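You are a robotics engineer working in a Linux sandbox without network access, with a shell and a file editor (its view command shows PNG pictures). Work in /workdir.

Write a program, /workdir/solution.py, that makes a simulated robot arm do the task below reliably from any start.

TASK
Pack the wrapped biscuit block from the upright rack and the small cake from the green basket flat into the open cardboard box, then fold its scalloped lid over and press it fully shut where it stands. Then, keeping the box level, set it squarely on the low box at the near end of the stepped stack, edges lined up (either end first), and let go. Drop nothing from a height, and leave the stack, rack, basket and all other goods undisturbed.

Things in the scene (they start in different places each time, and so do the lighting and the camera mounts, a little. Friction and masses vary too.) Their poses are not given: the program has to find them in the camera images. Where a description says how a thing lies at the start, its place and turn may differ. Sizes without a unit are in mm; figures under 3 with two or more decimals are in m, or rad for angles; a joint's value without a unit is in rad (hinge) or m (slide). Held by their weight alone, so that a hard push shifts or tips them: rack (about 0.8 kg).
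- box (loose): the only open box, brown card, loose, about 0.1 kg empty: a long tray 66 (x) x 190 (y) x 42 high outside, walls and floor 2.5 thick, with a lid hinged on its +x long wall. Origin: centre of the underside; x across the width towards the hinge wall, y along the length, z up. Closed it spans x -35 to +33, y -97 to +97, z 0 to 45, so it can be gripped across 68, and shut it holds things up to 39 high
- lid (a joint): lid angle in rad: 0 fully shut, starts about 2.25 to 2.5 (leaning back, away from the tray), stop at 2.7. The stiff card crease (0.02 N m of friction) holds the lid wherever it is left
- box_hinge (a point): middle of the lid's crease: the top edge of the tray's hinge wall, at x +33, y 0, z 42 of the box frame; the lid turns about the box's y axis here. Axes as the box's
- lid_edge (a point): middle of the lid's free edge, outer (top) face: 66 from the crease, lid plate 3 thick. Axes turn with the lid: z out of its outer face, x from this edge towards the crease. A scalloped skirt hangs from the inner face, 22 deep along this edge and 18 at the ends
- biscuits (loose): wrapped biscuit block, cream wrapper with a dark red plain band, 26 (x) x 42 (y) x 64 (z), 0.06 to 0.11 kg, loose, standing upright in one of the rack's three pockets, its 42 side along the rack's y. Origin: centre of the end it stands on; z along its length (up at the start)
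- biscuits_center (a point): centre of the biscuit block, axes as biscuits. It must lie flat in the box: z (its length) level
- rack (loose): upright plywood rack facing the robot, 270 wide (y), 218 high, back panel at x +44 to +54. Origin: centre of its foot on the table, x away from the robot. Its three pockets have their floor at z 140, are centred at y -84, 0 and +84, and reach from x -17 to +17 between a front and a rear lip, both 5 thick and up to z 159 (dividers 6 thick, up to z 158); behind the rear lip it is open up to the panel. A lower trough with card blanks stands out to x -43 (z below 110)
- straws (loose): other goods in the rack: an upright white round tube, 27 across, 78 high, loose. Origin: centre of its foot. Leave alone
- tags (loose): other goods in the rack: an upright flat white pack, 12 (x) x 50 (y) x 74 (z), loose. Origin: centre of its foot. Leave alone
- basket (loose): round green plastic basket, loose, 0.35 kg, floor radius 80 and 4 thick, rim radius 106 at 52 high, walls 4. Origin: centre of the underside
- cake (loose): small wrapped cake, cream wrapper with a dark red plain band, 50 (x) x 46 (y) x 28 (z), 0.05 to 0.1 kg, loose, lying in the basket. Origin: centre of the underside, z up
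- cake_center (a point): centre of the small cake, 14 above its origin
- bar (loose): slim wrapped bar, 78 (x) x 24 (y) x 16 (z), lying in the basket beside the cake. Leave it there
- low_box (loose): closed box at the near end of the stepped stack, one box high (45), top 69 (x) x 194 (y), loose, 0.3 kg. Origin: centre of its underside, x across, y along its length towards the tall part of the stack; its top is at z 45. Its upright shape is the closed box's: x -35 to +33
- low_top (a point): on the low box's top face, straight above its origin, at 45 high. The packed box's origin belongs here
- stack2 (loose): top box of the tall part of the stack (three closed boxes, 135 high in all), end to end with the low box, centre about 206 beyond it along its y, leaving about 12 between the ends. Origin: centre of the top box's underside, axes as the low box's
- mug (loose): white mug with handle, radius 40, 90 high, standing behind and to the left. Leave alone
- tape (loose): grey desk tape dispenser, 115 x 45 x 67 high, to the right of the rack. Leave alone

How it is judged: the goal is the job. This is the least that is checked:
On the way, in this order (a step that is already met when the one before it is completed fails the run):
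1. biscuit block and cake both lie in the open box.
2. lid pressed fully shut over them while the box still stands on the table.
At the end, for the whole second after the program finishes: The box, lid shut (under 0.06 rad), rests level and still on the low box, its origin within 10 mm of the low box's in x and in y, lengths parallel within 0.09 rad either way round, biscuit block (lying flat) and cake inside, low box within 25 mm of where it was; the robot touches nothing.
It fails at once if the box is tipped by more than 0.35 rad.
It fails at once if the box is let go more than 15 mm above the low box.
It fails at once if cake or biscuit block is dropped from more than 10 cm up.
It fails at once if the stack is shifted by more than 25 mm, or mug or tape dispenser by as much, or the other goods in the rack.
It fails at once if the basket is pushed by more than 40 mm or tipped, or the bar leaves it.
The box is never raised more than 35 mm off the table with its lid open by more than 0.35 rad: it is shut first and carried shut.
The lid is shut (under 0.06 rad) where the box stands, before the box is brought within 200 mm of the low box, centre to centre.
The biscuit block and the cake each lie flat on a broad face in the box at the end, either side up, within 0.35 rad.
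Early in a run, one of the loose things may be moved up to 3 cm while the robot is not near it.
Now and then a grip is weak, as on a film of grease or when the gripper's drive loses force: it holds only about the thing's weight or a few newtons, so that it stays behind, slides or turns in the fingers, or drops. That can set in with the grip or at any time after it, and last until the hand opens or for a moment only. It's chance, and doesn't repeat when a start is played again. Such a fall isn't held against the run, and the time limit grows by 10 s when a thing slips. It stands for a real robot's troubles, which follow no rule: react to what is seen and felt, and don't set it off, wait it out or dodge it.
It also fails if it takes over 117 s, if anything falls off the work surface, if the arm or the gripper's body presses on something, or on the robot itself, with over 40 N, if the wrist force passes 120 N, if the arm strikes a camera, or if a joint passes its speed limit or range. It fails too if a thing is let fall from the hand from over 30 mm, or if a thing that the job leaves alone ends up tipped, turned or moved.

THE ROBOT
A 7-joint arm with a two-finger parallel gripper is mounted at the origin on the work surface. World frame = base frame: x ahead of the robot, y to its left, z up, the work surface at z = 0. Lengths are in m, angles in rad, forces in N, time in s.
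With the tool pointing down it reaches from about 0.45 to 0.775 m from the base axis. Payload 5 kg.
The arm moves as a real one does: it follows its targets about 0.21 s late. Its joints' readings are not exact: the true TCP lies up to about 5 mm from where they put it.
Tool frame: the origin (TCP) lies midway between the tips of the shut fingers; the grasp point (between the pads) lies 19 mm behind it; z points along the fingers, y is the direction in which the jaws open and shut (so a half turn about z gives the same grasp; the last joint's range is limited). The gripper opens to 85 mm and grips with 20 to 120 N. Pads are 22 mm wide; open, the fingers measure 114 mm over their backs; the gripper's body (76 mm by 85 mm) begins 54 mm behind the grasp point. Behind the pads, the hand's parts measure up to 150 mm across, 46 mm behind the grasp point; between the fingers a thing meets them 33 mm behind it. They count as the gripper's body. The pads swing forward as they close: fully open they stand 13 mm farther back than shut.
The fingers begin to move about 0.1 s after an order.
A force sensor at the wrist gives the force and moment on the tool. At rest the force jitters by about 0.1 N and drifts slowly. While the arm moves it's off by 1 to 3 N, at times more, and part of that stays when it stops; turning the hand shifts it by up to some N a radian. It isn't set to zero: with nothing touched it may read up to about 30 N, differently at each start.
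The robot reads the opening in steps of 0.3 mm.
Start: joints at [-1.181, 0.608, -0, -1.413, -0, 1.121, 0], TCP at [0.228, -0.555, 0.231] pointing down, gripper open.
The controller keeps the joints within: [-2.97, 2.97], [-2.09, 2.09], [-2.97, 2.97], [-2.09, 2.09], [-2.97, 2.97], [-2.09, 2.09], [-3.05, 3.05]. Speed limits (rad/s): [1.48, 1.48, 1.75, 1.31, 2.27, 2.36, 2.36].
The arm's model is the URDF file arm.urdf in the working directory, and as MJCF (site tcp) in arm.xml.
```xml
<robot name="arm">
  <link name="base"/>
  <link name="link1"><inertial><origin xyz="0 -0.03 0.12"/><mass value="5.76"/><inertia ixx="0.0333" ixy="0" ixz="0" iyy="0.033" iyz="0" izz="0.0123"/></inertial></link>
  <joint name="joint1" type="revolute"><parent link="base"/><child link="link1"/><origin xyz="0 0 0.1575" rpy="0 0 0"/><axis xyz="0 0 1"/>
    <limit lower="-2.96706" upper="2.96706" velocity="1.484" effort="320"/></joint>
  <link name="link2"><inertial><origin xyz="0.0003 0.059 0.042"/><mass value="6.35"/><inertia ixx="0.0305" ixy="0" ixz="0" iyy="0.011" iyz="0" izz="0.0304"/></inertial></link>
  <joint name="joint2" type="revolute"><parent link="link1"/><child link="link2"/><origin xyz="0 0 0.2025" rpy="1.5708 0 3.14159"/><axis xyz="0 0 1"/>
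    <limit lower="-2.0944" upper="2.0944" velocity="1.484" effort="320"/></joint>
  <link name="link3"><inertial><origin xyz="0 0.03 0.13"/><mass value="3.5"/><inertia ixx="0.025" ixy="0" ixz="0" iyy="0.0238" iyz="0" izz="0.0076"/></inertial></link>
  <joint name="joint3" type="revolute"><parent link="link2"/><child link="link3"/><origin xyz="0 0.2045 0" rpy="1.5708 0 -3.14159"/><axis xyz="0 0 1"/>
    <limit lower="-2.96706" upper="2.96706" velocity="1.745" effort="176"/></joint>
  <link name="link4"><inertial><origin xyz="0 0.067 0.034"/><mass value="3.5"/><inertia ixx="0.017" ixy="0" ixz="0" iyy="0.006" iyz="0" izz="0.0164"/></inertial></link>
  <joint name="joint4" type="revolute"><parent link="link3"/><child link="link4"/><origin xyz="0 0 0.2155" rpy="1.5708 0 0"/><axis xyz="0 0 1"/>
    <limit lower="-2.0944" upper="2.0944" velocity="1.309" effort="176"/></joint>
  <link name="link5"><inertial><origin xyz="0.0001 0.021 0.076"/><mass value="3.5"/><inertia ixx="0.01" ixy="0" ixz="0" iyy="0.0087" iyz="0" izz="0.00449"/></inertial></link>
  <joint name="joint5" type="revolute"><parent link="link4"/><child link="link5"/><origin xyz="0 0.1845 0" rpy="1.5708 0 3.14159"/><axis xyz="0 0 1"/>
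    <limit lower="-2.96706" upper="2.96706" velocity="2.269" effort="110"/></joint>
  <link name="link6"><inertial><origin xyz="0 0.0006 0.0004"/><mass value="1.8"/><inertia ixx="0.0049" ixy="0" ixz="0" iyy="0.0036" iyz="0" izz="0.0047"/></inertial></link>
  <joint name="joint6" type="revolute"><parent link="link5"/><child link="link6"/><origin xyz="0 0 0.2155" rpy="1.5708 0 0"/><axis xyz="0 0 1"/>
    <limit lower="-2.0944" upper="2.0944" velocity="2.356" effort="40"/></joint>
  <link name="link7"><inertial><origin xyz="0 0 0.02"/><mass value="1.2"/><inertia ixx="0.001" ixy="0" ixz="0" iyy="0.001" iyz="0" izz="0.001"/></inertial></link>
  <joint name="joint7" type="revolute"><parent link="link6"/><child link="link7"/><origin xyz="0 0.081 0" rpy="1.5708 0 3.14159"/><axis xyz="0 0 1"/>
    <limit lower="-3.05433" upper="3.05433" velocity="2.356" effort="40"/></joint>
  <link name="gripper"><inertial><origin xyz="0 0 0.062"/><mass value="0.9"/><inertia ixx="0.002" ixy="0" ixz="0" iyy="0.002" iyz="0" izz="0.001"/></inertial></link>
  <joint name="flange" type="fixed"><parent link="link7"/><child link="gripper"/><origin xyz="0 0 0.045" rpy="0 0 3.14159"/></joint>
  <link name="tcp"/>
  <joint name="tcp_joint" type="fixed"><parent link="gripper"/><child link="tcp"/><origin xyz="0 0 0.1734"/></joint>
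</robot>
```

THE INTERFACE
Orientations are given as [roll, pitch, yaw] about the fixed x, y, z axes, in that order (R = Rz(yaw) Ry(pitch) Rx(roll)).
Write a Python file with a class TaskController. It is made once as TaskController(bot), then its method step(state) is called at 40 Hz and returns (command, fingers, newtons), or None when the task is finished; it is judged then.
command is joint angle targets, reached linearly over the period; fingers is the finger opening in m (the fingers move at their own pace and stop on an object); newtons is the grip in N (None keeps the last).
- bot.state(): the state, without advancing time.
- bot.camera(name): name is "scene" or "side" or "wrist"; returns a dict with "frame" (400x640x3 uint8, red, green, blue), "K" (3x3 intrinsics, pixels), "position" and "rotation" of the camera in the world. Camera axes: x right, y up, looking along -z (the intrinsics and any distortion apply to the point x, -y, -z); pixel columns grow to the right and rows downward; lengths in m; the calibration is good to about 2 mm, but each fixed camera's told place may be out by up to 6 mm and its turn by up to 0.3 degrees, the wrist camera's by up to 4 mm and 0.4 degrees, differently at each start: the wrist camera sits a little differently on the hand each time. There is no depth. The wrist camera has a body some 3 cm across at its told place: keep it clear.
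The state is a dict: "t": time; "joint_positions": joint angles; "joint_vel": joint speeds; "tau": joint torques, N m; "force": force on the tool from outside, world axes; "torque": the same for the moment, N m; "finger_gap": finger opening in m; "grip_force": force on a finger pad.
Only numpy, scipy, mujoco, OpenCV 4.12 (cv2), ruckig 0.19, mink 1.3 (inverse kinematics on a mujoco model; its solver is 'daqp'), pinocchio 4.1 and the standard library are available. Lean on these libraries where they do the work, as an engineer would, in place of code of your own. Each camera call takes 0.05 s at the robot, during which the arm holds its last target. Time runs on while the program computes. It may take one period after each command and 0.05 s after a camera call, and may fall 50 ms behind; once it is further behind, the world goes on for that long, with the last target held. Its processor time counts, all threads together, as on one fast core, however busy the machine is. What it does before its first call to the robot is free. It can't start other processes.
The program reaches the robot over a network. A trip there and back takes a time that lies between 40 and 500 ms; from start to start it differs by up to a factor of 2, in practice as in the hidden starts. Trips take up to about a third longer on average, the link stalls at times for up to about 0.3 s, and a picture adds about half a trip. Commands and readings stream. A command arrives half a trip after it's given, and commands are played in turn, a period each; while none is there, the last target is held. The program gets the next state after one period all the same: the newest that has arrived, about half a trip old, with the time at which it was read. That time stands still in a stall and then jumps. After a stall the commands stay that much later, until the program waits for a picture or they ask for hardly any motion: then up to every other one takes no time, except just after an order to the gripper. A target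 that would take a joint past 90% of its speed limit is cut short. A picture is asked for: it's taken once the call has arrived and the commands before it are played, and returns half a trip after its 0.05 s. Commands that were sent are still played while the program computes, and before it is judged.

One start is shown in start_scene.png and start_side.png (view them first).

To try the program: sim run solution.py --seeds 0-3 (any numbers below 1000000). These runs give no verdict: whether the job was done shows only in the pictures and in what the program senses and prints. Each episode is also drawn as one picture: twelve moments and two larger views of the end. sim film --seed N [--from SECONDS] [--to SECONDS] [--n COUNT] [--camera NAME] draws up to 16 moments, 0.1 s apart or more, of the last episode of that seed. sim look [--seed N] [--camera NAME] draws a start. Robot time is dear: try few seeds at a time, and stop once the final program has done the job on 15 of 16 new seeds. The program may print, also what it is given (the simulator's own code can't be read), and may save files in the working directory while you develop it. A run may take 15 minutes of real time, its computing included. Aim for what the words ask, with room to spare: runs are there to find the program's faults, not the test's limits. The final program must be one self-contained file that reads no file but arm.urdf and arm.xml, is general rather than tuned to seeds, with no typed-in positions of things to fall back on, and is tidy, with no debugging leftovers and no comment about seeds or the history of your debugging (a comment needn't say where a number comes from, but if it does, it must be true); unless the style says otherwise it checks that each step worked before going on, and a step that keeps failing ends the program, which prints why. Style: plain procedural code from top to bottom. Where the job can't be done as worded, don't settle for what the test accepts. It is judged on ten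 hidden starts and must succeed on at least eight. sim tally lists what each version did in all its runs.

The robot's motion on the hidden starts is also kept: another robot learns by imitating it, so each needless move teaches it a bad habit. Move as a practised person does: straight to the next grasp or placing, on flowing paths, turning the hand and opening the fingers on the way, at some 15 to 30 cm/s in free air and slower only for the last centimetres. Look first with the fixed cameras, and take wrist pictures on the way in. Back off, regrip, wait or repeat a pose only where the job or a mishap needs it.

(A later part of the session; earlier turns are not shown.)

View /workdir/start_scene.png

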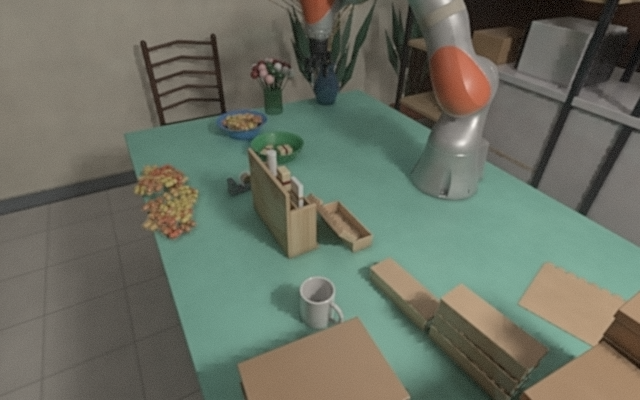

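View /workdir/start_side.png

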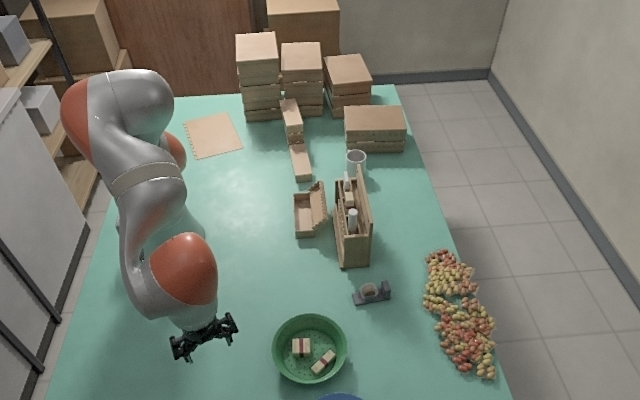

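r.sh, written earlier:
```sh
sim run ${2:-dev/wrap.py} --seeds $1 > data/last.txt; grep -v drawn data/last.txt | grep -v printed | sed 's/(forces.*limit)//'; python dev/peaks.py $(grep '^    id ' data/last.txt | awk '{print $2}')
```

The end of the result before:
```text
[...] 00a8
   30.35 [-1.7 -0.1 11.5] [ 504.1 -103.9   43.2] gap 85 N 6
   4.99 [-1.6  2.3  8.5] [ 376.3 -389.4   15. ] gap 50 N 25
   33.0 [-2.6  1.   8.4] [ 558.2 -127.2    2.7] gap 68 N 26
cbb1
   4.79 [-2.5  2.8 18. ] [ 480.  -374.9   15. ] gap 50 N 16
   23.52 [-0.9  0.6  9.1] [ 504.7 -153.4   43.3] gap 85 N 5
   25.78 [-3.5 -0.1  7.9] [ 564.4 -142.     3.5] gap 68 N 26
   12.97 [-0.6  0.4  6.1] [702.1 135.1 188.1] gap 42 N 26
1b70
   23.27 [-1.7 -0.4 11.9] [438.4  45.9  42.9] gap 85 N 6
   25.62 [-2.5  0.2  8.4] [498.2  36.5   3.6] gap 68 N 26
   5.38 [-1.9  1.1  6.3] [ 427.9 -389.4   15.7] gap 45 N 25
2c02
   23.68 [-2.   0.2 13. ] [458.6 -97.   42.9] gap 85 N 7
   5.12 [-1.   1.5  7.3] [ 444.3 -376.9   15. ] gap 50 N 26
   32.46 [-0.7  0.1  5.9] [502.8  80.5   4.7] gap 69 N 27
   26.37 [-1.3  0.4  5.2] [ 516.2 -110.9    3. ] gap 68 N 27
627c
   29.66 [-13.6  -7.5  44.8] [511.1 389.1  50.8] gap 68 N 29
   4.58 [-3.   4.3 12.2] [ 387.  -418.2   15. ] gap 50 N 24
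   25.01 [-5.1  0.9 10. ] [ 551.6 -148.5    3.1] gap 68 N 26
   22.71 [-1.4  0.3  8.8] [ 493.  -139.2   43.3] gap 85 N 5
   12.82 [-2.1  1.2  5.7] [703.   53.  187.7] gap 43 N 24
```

```bash
cd /workdir; echo {} > dev/inject.json; wc -l solution.py; sed -n 1,420p solution.py
```

```bash
cd /workdir; sed -n 420,830p solution.py
```

```bash
cd /workdir; sed -n '830,$p' solution.py
```

```bash
cd /workdir; cat dev/wrap.py dev/r.sh dev/peaks.py dev/ed.py; sim tally
```

```text
1297 solution.py
"""Pack the cake and the biscuit block into the open box, shut its lid and set it on the low box.

The fixed cameras give rough places; wrist pictures on the way in give exact ones. The job is written as
generators that yield one command per period: do_job, at the bottom, is the whole sequence.

A hand pose is (x, y, z, yaw, tilt, lean). Yaw is the heading of the hand's camera side, tilt swings the
fingers towards that side about the jaw axis, and lean swings them along the jaw axis.
A thing's pose is (x, y, z, yaw, pitch, roll, lid angle).
"""
import itertools
from types import SimpleNamespace as Record

import cv2
import mink
import mujoco
import numpy as np
from scipy.spatial.transform import Rotation

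cv2.setNumThreads(1)

MM = 1e-3
EYE = np.eye(4)
PERIOD = 0.025
FAST, MEDIUM, SLOW = 0.27, 0.15, 0.06   # m/s
TURN_SPEED = 1.4                        # rad/s
JOINT_SPEED = 0.8 * np.array([1.48, 1.48, 1.75, 1.31, 2.27, 2.36, 2.36])
LEAD = 0.085                            # s by which targets run ahead, against the arm's soft following
OPEN = 85 * MM
GRIP = 25                               # N
SQUEEZE = 2.5 * MM
BUMP = 15                               # N of unexpected force that stops a move
TRIES = 5
TABLE_X, TABLE_Y = np.arange(.28, .86, .016), np.arange(-.56, .56, .016)   # where things are looked for
HALF_TURN = np.arange(12) * np.pi / 12
SET_DOWN = 1.5 * MM                     # things are let go this far above their support: the arm is stiff
TIPPING = 0.87                          # slope at which the block is set down on its edge
RECOGNISED = 1.5                        # least merit at which a good counts as found


class Mishap(Exception):
    """A step went wrong and may be tried again."""


class GiveUp(Exception):
    """The job cannot go on."""


# ---------------------------------------------------------------- geometry

def frame(x=0., y=0., z=0., yaw=0., pitch=0., roll=0.):
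    T = np.eye(4)
    T[:3, :3] = Rotation.from_euler("xyz", [roll, pitch, yaw]).as_matrix()
    T[:3, 3] = x, y, z
    return T


def pose_of(x=0., y=0., z=0., yaw=0., pitch=0., roll=0., lid=0.):
    return np.array([x, y, z, yaw, pitch, roll, lid], float)


def hand_pose(point, yaw, tilt=0., lean=0.):
    return np.array([*point, yaw, tilt, lean], float)


def hand_frame(pose):
    return frame(*pose[:4], -pose[4], np.pi + pose[5])


def apply(T, points):
    return np.asarray(points) @ T[:3, :3].T + T[:3, 3]


def on(pose, x, y, z):
    """World place of a point given in a thing's own frame."""
    return apply(frame(*pose[:6]), [x, y, z])


def raised(pose, height):
    return pose + [0, 0, height, 0, 0, 0]


def grid(*axes):
    return np.stack(np.meshgrid(*axes, indexing="ij"), -1).reshape(-1, len(axes))


def span(half, step):
    return step * np.arange(-round(half / step), round(half / step) + 1)


def wrap(angle, period=2 * np.pi):
    return (angle + period / 2) % period - period / 2


def ramp(values, low, high):
    return np.clip((values - low) / (high - low), 0, 1)


def cuboid(x0, x1, y0, y1, z0, z1):
    """A solid, given in mm, as (centre frame, half sizes)."""
    low, high = np.array([x0, y0, z0]) * MM, np.array([x1, y1, z1]) * MM
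    return frame(*(low + high) / 2), np.abs(high - low) / 2


def moved(T, solids):
    return [(T @ centre, half) for centre, half in solids]


def corners(T, half):
    return apply(T, grid((-1, 1), (-1, 1), (-1, 1)) * half)


def clearance(points, solids):
    """Least signed distance from the points to the solids."""
    least = np.inf
    for T, half in solids:
        beyond = np.abs((points - T[:3, 3]) @ T[:3, :3]) - half
        least = min(least, (np.linalg.norm(beyond.clip(0), axis=1) + beyond.max(1).clip(None, 0)).min())
    return least


def edges_of(solids, step):
    """Samples of the solids' edges: rows of (point, direction, outward bisector)."""
    rows = []
    for T, half in solids:
        for a, sb, sc in itertools.product(range(3), (-1, 1), (-1, 1)):
            b, c, n = (a + 1) % 3, (a + 2) % 3, int(round(2 * half[a] / step))
            middle = T[:3, 3] + sb * half[b] * T[:3, b] + sc * half[c] * T[:3, c]
            outward = (sb * T[:3, b] + sc * T[:3, c]) / np.sqrt(2)
            rows += [(middle + ((2 * i + 1) / n - 1) * half[a] * T[:3, a], T[:3, a], outward) for i in range(n)]
    return np.array(rows).reshape(-1, 3, 3)


def shape(solids, step, marks=(), lid=(), skirts=()):
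    """A model to look for. Marks only add edges; lid and skirts turn about the crease, and skirts only hide."""
    return Record(solids=list(solids), edges=edges_of([*solids, *marks], step),
                  lid=[*lid, *skirts], lid_edges=edges_of(lid, step))


def lid_frame(angle):
    return frame(33 * MM, 0, 42 * MM, pitch=angle)


def posed(model, pose, base=EYE):
    """Edges and solids of a model at a pose that is taken in the frame base."""
    T = base @ frame(*pose[:6])
    edges, solids = [], []
    for F, rows, parts in (T, model.edges, model.solids), (T @ lid_frame(pose[6]), model.lid_edges, model.lid):
        rows = rows @ F[:3, :3].T
        rows[:, 0] += F[:3, 3]
        edges.append(rows)
        solids += moved(F, parts)
    return np.vstack(edges), solids


# ---------------------------------------------------------------- the things and the hand

def wrapped_good(name, size, band):
    """A wrapped block about its centre: x crosses the band, z is its thickness."""
    half, band = np.array(size) * MM / 2, band * MM / 2
    across = np.array([-.8 * half[0], -(half[0] + band) / 2.2, 0, (half[0] + band) / 2.2, .8 * half[0]])
    axes = [across, np.array([-.7, 0, .7]) * half[1], np.array([-.5, .5]) * half[2]]
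    points, normals = [], []
    for a, sign in itertools.product(range(3), (-1, 1)):
        face = grid(*[[sign * half[a]] if i == a else axes[i] for i in range(3)])
        points.append(face)
        normals.append(np.tile(sign * np.eye(3)[a], (len(face), 1)))
    points = np.vstack(points)
    return Record(name=name, half=half, band=band, points=points, normals=np.vstack(normals),
                  on_band=points[:, 0] == 0, edges=edges_of([(EYE, half)], 16 * MM))


ROUNDING = 0.6 * MM   # the wrappers' rounded edges show this far inside their size
CAKE = wrapped_good("cake", (50, 46, 28), 12)
BISCUITS = wrapped_good("biscuit block", (64, 42, 26), 14)
BAR = wrapped_good("bar", (78, 24, 16), 11)
FLAT, ON_SIDE, ON_END = EYE, frame(roll=np.pi / 2), frame(pitch=np.pi / 2)
LEVEL = [FLAT, ON_SIDE, ON_END]
LEANING = [frame(pitch=a * on_end, roll=a * (not on_end)) for a in (-.9, -.45, .45, .9) for on_end in (True, False)]

TRAY = [cuboid(-33, -30.5, -95, 95, 0, 42), cuboid(30.5, 33, -95, 95, 0, 42), cuboid(-33, 33, -95, -92.5, 0, 42),
        cuboid(-33, 33, 92.5, 95, 0, 42), cuboid(-33, 33, -95, 95, 0, 2.5)]
OPEN_BOX = shape(TRAY, 6 * MM, lid=[cuboid(-68, 0, -97, 97, 0, 3), cuboid(-68, -66, -97, 97, -15, 0)],
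                 skirts=[cuboid(-68, -66, -97, 97, -22, 0), cuboid(-68, 0, -97, -95, -18, 0),
                         cuboid(-68, 0, 95, 97, -18, 0)])
SHUT_BOX = shape([cuboid(-33, 33, -95, 95, 0, 42), cuboid(-35, 33, -97, 97, 24, 45)], 5 * MM)
STACK = shape([cuboid(-35, 33, -97, 97, 0, 45), cuboid(-35, 33, 109, 303, 0, 135)], 6 * MM)
RACK = shape([cuboid(-32, 44, -135, 135, 0, 161), cuboid(44, 54, -135, 135, 0, 218),
              cuboid(-43, 54, -135, 135, 0, 6)], 10 * MM)
RACK_ROOM = [cuboid(-24, 54, -135, 135, 0, 161), cuboid(-43, 54, -135, 135, 0, 50), cuboid(-32, 54, -135, -125, 0, 161),
             cuboid(-32, 54, 125, 135, 0, 161), cuboid(44, 54, -135, 135, 0, 218)]
RACK_GOODS = [cuboid(-17, 17, -125, 125, 140, 218)]
BASKET_WALL = [part for a in np.arange(16) * np.pi / 8
               for part in moved(frame(yaw=a) @ frame(76 * MM, pitch=.46), [cuboid(0, 4, -21, 21, 0, 58)])]
MUG = shape([cuboid(-35, 35, -35, 35, 0, 90)], 10 * MM)
MUG_ROOM = [cuboid(-68, 68, -28, 28, 0, 90), cuboid(-28, 28, -68, 68, 0, 90), cuboid(-50, 50, -50, 50, 0, 90)]
POCKETS = np.array([-84, 0, 84]) * MM
BOX_FLOOR, BASKET_FLOOR, POCKET_FLOOR, BOX_HEIGHT = 2.5 * MM, 4 * MM, 140 * MM, 45 * MM


def pad_setback(gap):
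    """How far the fingertips stand behind the TCP as they swing open on their links."""
    link = 57 * MM
    return link - np.sqrt(link ** 2 - (gap / 2 - 6.5 * MM) ** 2)


def hand_solids(gap):
    """What the hand may hide from the wrist camera, in the tool frame."""
    g, tip = gap / 2 / MM, -pad_setback(gap) / MM
    solids = [cuboid(-21, 21, -44, 44, -170, -76)]
    for s in -1, 1:
        solids += [cuboid(-12, 12, s * (g + 1.5), s * (g + 15), tip - 40, tip + 1),
                   cuboid(-21, 21, s * (g + 1.5), s * (g + 33), -110, tip - 35),
                   cuboid(-21, 21, s * max(g - 18, 20), s * (g + 2), -110, tip - 48)]
    return solids


def hand_probes(gap):
    """Points on the outside of the fingers, the body and the camera, in the tool frame."""
    g, tip = gap / 2 / MM, -pad_setback(gap) / MM
    profile = np.array([(11, g, tip - 25), (11, g, tip), (11, g + 7.5, tip), (8, g + 14.5, tip - 10), (9, g + 22, tip - 30),
                        (10, g + 31, tip - 51), (14, 62 + g / 3, -75), (38, 43, -73), (38, 43, -120)])
    side = np.linspace(profile[:-1], profile[1:], 5).reshape(-1, 3)
    points = [side * [sx, sy, 1] for sx in (-1, 0, 1) for sy in (-1, 1)]
    return np.vstack([*points, (97, -12, -141), (82, -12, -126)]) * MM


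def pad_outline():
    """The edges of the open pads that the wrist camera sees against the table, without their rounded corners."""
    pads = shape([cuboid(-11, 9, s * 42.6, s * 50, -50, -13) for s in (-1, 1)], 1.5 * MM)
    x, y, z = pads.edges[:, 0].T / MM
    inner = np.abs(y) < 42.7
    tips = (z > -13.1) & (inner | (x > 8.9)) & (x > -8)
    backs = inner & (x < -10.9) & (z > -38) & (z < -17)
    pads.edges = pads.edges[tips | backs]
    return pads


# ---------------------------------------------------------------- vision

def make_view(picture, shift=(0, 0, 0)):
    """A picture with its camera frame (z ahead); shift corrects the camera's place, in its own axes."""
    roll, pitch, yaw = picture["rotation"]
    T = frame(*picture["position"], yaw, pitch, roll) @ frame(roll=np.pi) @ frame(*shift)
    rgb = picture["frame"].astype(np.float32)
    r, g, b = cv2.split(cv2.GaussianBlur(rgb, (0, 0), .7))
    # Hue holds under glare and shade, in degrees: band 0, card 40, wood and cream 50 to 115, basket 143, table 160.
    hue = wrap(np.degrees(np.arctan2(g - b, r - g)) - 120, 360) + 120
    return Record(T=T, K=picture["K"], hue=hue, colour=np.hypot(g - b, r - g) / (g + 15), blockers=[], scenery=[],
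                  features=cv2.merge([np.log(rgb.mean(2) + 15), (r - g) / 75, (g - b) / 150]))


def project(view, points):
    local = (points - view.T[:3, 3]) @ view.T[:3, :3]
    return local[..., :2] / np.maximum(local[..., 2:], MM) * np.diag(view.K)[:2] + view.K[:2, 2]


def sample(image, pixels, outside=0.):
    """The image's values at a table of pixels, in pieces that OpenCV can take."""
    return np.concatenate([cv2.remap(image, piece, None, cv2.INTER_LINEAR, borderValue=outside)
                           for piece in np.array_split(pixels.astype(np.float32), len(pixels) // 30000 + 1)])


def covered(view, points, solids, depth=1.):
    """Which lines of sight meet a solid before depth times the distance to their point."""
    hit = np.zeros(len(points), bool)
    for T, half in solids:
        eye = (view.T[:3, 3] - T[:3, 3]) @ T[:3, :3]
        ray = (points - view.T[:3, 3]) @ T[:3, :3] + 1e-12
        a, b = (.1 * MM - half - eye) / ray, (half - .1 * MM - eye) / ray
        enter, leave = np.minimum(a, b).max(1), np.maximum(a, b).min(1)
        hit |= (enter < leave) & (enter < depth) & (leave > 0)
    return hit


def in_sight(view, points, solids=()):
    pixels = project(view, points)
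    inside = ((pixels > 4) & (pixels < np.array(view.hue.shape[::-1]) - 5)).all(1)
    return inside & ~covered(view, points, [*solids, *view.blockers, *view.scenery])


def silhouette(view, solids):
    mask = np.zeros(view.hue.shape, np.uint8)
    for solid in solids:
        pixels = project(view, corners(*solid)).clip(-9999, 9999)
        cv2.fillConvexPoly(mask, cv2.convexHull(pixels.round().astype(np.int32)), 1)
    return mask > 0


def match_edges(view, edges, solids, reach, outline):
    """For each visible edge sample, the nearest strong picture edge within reach pixels along its normal.

    With outline set, only the model's outline counts, and only where it stands warm against green.
    """
    seen = in_sight(view, edges[:, 0], solids)
    if outline:
        seen &= ~covered(view, edges[:, 0] + MM * edges[:, 2], solids, np.inf)
    index = np.flatnonzero(seen)
    if not len(index):
        return index, np.zeros((0, 2)), np.zeros((0, 2)), np.zeros(0), np.zeros(0)
    points = edges[index, 0]
    pixels = project(view, points)
    along = project(view, points + MM * edges[index, 1]) - pixels
    along /= np.linalg.norm(along, axis=1, keepdims=True) + 1e-9
    normal = along[:, ::-1] * [-1, 1]
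    normal *= np.sign(((project(view, points + MM * edges[index, 2]) - pixels) * normal).sum(1, keepdims=True))

    steps = np.arange(-reach - 1.5, reach + 1.6, .5)
    line = pixels[:, None] + steps[:, None] * normal[:, None]
    profile = sum(sample(view.features, line + k * along[:, None]) for k in (-1.5, 0, 1.5)) / 3
    change = profile[:, 4:] - profile[:, :-4]
    if outline:
        strength = np.maximum(-change[..., 1], 0) * (sample(view.hue, line[:, 2:-2] + 3 * normal[:, None]) > 125)
    else:
        strength = np.linalg.norm(change, axis=2)
    before, here, after, steps = strength[:, :-2], strength[:, 1:-1], strength[:, 2:], steps[3:-3]
    merit = np.where((here >= before) & (here > after), here, 0) * np.exp(-(steps / reach) ** 2)
    best = np.arange(len(index)), merit.argmax(1)
    subpixel = (.25 * (after - before) / np.maximum(2 * here - before - after, 1e-6))[best].clip(-.5, .5)
    return index, pixels, normal, steps[best[1]] + subpixel, (merit[best] > 0) * ramp(here[best], .04, .2)


def fit(views, model, pose, spread, reaches, base=EYE, outline=False, prior=None):
    """Pull a model's edges onto the pictures' edges; spread is how far each pose entry may be off (0: fixed).

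    Returns the pose and its support: the share of the visible edges that the pictures confirm.
    """
    prior, pose, free = pose if prior is None else prior, pose.copy(), np.flatnonzero(spread)
    stiffness = 4 / spread[free] ** 2
    for reach in reaches:
        edges, solids = posed(model, pose, base)
        nudged = [posed(model, pose + 1e-4 * np.eye(7)[i], base)[0][:, 0] for i in free]
        slopes, offsets, weights = [], [], []
        for view in views:
            index, pixels, normal, offset, weight = match_edges(view, edges, solids, reach, outline)
            slopes.append(np.stack([((project(view, p[index]) - pixels) * normal).sum(1) / 1e-4 for p in nudged], 1))
            offsets.append(offset)
            weights.append(weight)
        J, offset, weight = np.vstack(slopes), np.concatenate(offsets), np.concatenate(weights)
        step = np.zeros(len(free))
        for scale in reach, reach / 2, reach / 3, reach / 3:
            weighted = J.T * weight / (1 + ((offset - J @ step) / scale) ** 2) ** 2
            step = np.linalg.solve(weighted @ J + np.diag(stiffness), weighted @ offset + stiffness * (prior - pose)[free])
        pose[free] += step
    return pose, float(weight @ (np.abs(offset - J @ step) < 1.3) / max(len(offset), 15))


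def warm(view):
    """1 on card and wood, 0 on green."""
    return ramp(view.hue, 138, 113)


def white(view):
    return ramp(view.colour, .16, .11) * ramp(view.features[..., 0], 4.2, 4.5)


def placed(points, places):
    """The points turned and shifted by each of the places (x, y, yaw)."""
    x, y, yaw = places.T[:, :, None]
    px, py, pz = points.T
    return np.stack([x + np.cos(yaw) * px - np.sin(yaw) * py, y + np.sin(yaw) * px + np.cos(yaw) * py, 0 * x + pz], -1)


def search(views, model, pose, places, turn=.07, paint=warm):
    """The pose, from among and around the places (x, y, yaw), at which the model best fills a patch of paint.

    What is hidden counts as nearly filled, so that it shows no outline.
    """
    masks = [np.where(silhouette(view, view.blockers), .9, paint(view)).astype(np.float32) for view in views]
    solids = posed(model, pose * [0, 0, 1, 0, 1, 1, 1])[1]
    core = np.array([T[:3, 3] + s * half[1] * T[:3, 1] for T, half in solids[:2] for s in (-.6, 0, .6)])
    filled = sum(sample(mask, project(view, placed(core, places)), .9).mean(1) for view, mask in zip(views, masks))
    places = places[filled > .8 * filled.max()]
    for margin, step, keep, size in (14, 50, 12, 1), (10, 25, 6, .5), (7, 25, 6, .25), (5, 25, 1, 0):
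        edges = edges_of(solids, step * MM)
        inner, outer = (placed(edges[:, 0] + s * margin * MM * edges[:, 2], places) for s in (-1, 1))
        score = sum((2 * sample(mask, project(view, inner), .9) - sample(mask, project(view, outer), .9)).mean(1)
                    for view, mask in zip(views, masks))
        places = places[np.argsort(-score)[:keep]]
        places = (places[:, None] + size * grid(span(8 * MM, 8 * MM), span(8 * MM, 8 * MM), span(turn, turn))).reshape(-1, 3)
    found = pose.copy()
    found[[0, 1, 3]] = places[0]
    return found


def refind(view, model, pose, spread, within=40 * MM):
    """Exact pose and support, from a wrist view, of a card or wooden thing that is known roughly."""
    start = pose
    if within:
        turn = .7 * spread[3]
        places = pose[[0, 1, 3]] + grid(span(within, 10 * MM), span(within, 10 * MM), span(3 * turn, turn))
        start = search([view], model, pose, places, turn)
    return fit([view], model, start, spread, (16, 10, 6, 4, 3, 2), outline=True, prior=pose)


def find_basket(view, centres):
    """The centre, from among and around those given, whose rim has the basket's green just inside it only."""
    green = (ramp(view.hue, 128, 134) * ramp(view.hue, 153, 148)).astype(np.float32)
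    ring = np.array([(np.cos(a), np.sin(a), 0) for a in np.arange(32) * np.pi / 16])
    for margin in 14 * MM, 6 * MM:
        inner, outer = (sample(green, project(view, placed(ring * radius + [0, 0, 52 * MM], np.c_[centres, 0 * centres[:, 0]])))
                        for radius in (106 * MM - margin, 106 * MM + margin))
        score = (inner - outer).mean(1)
        best = centres[score.argmax()]
        centres = best + grid(span(10 * MM, 2 * MM), span(10 * MM, 2 * MM))
    if score.max() < .3:
        raise Mishap("the basket is not to be seen")
    return best


def find_pocket(views, rack):
    """The y of the rack's pocket whose good is not white on top."""
    tops = np.array([apply(frame(*rack[:6]), grid(span(6 * MM, 6 * MM), y + span(24 * MM, 6 * MM), [212 * MM]))
                     for y in POCKETS])
    return POCKETS[sum(np.percentile(sample(view.colour, project(view, tops)), 10, axis=1) for view in views).argmax()]


def resting(good, centres, yaws, floor, rests=(FLAT,)):
    """Candidate frames of a good that rests on a floor, over each of the centres (x, y)."""
    batches = []
    for rest, yaw in itertools.product(rests, yaws):
```

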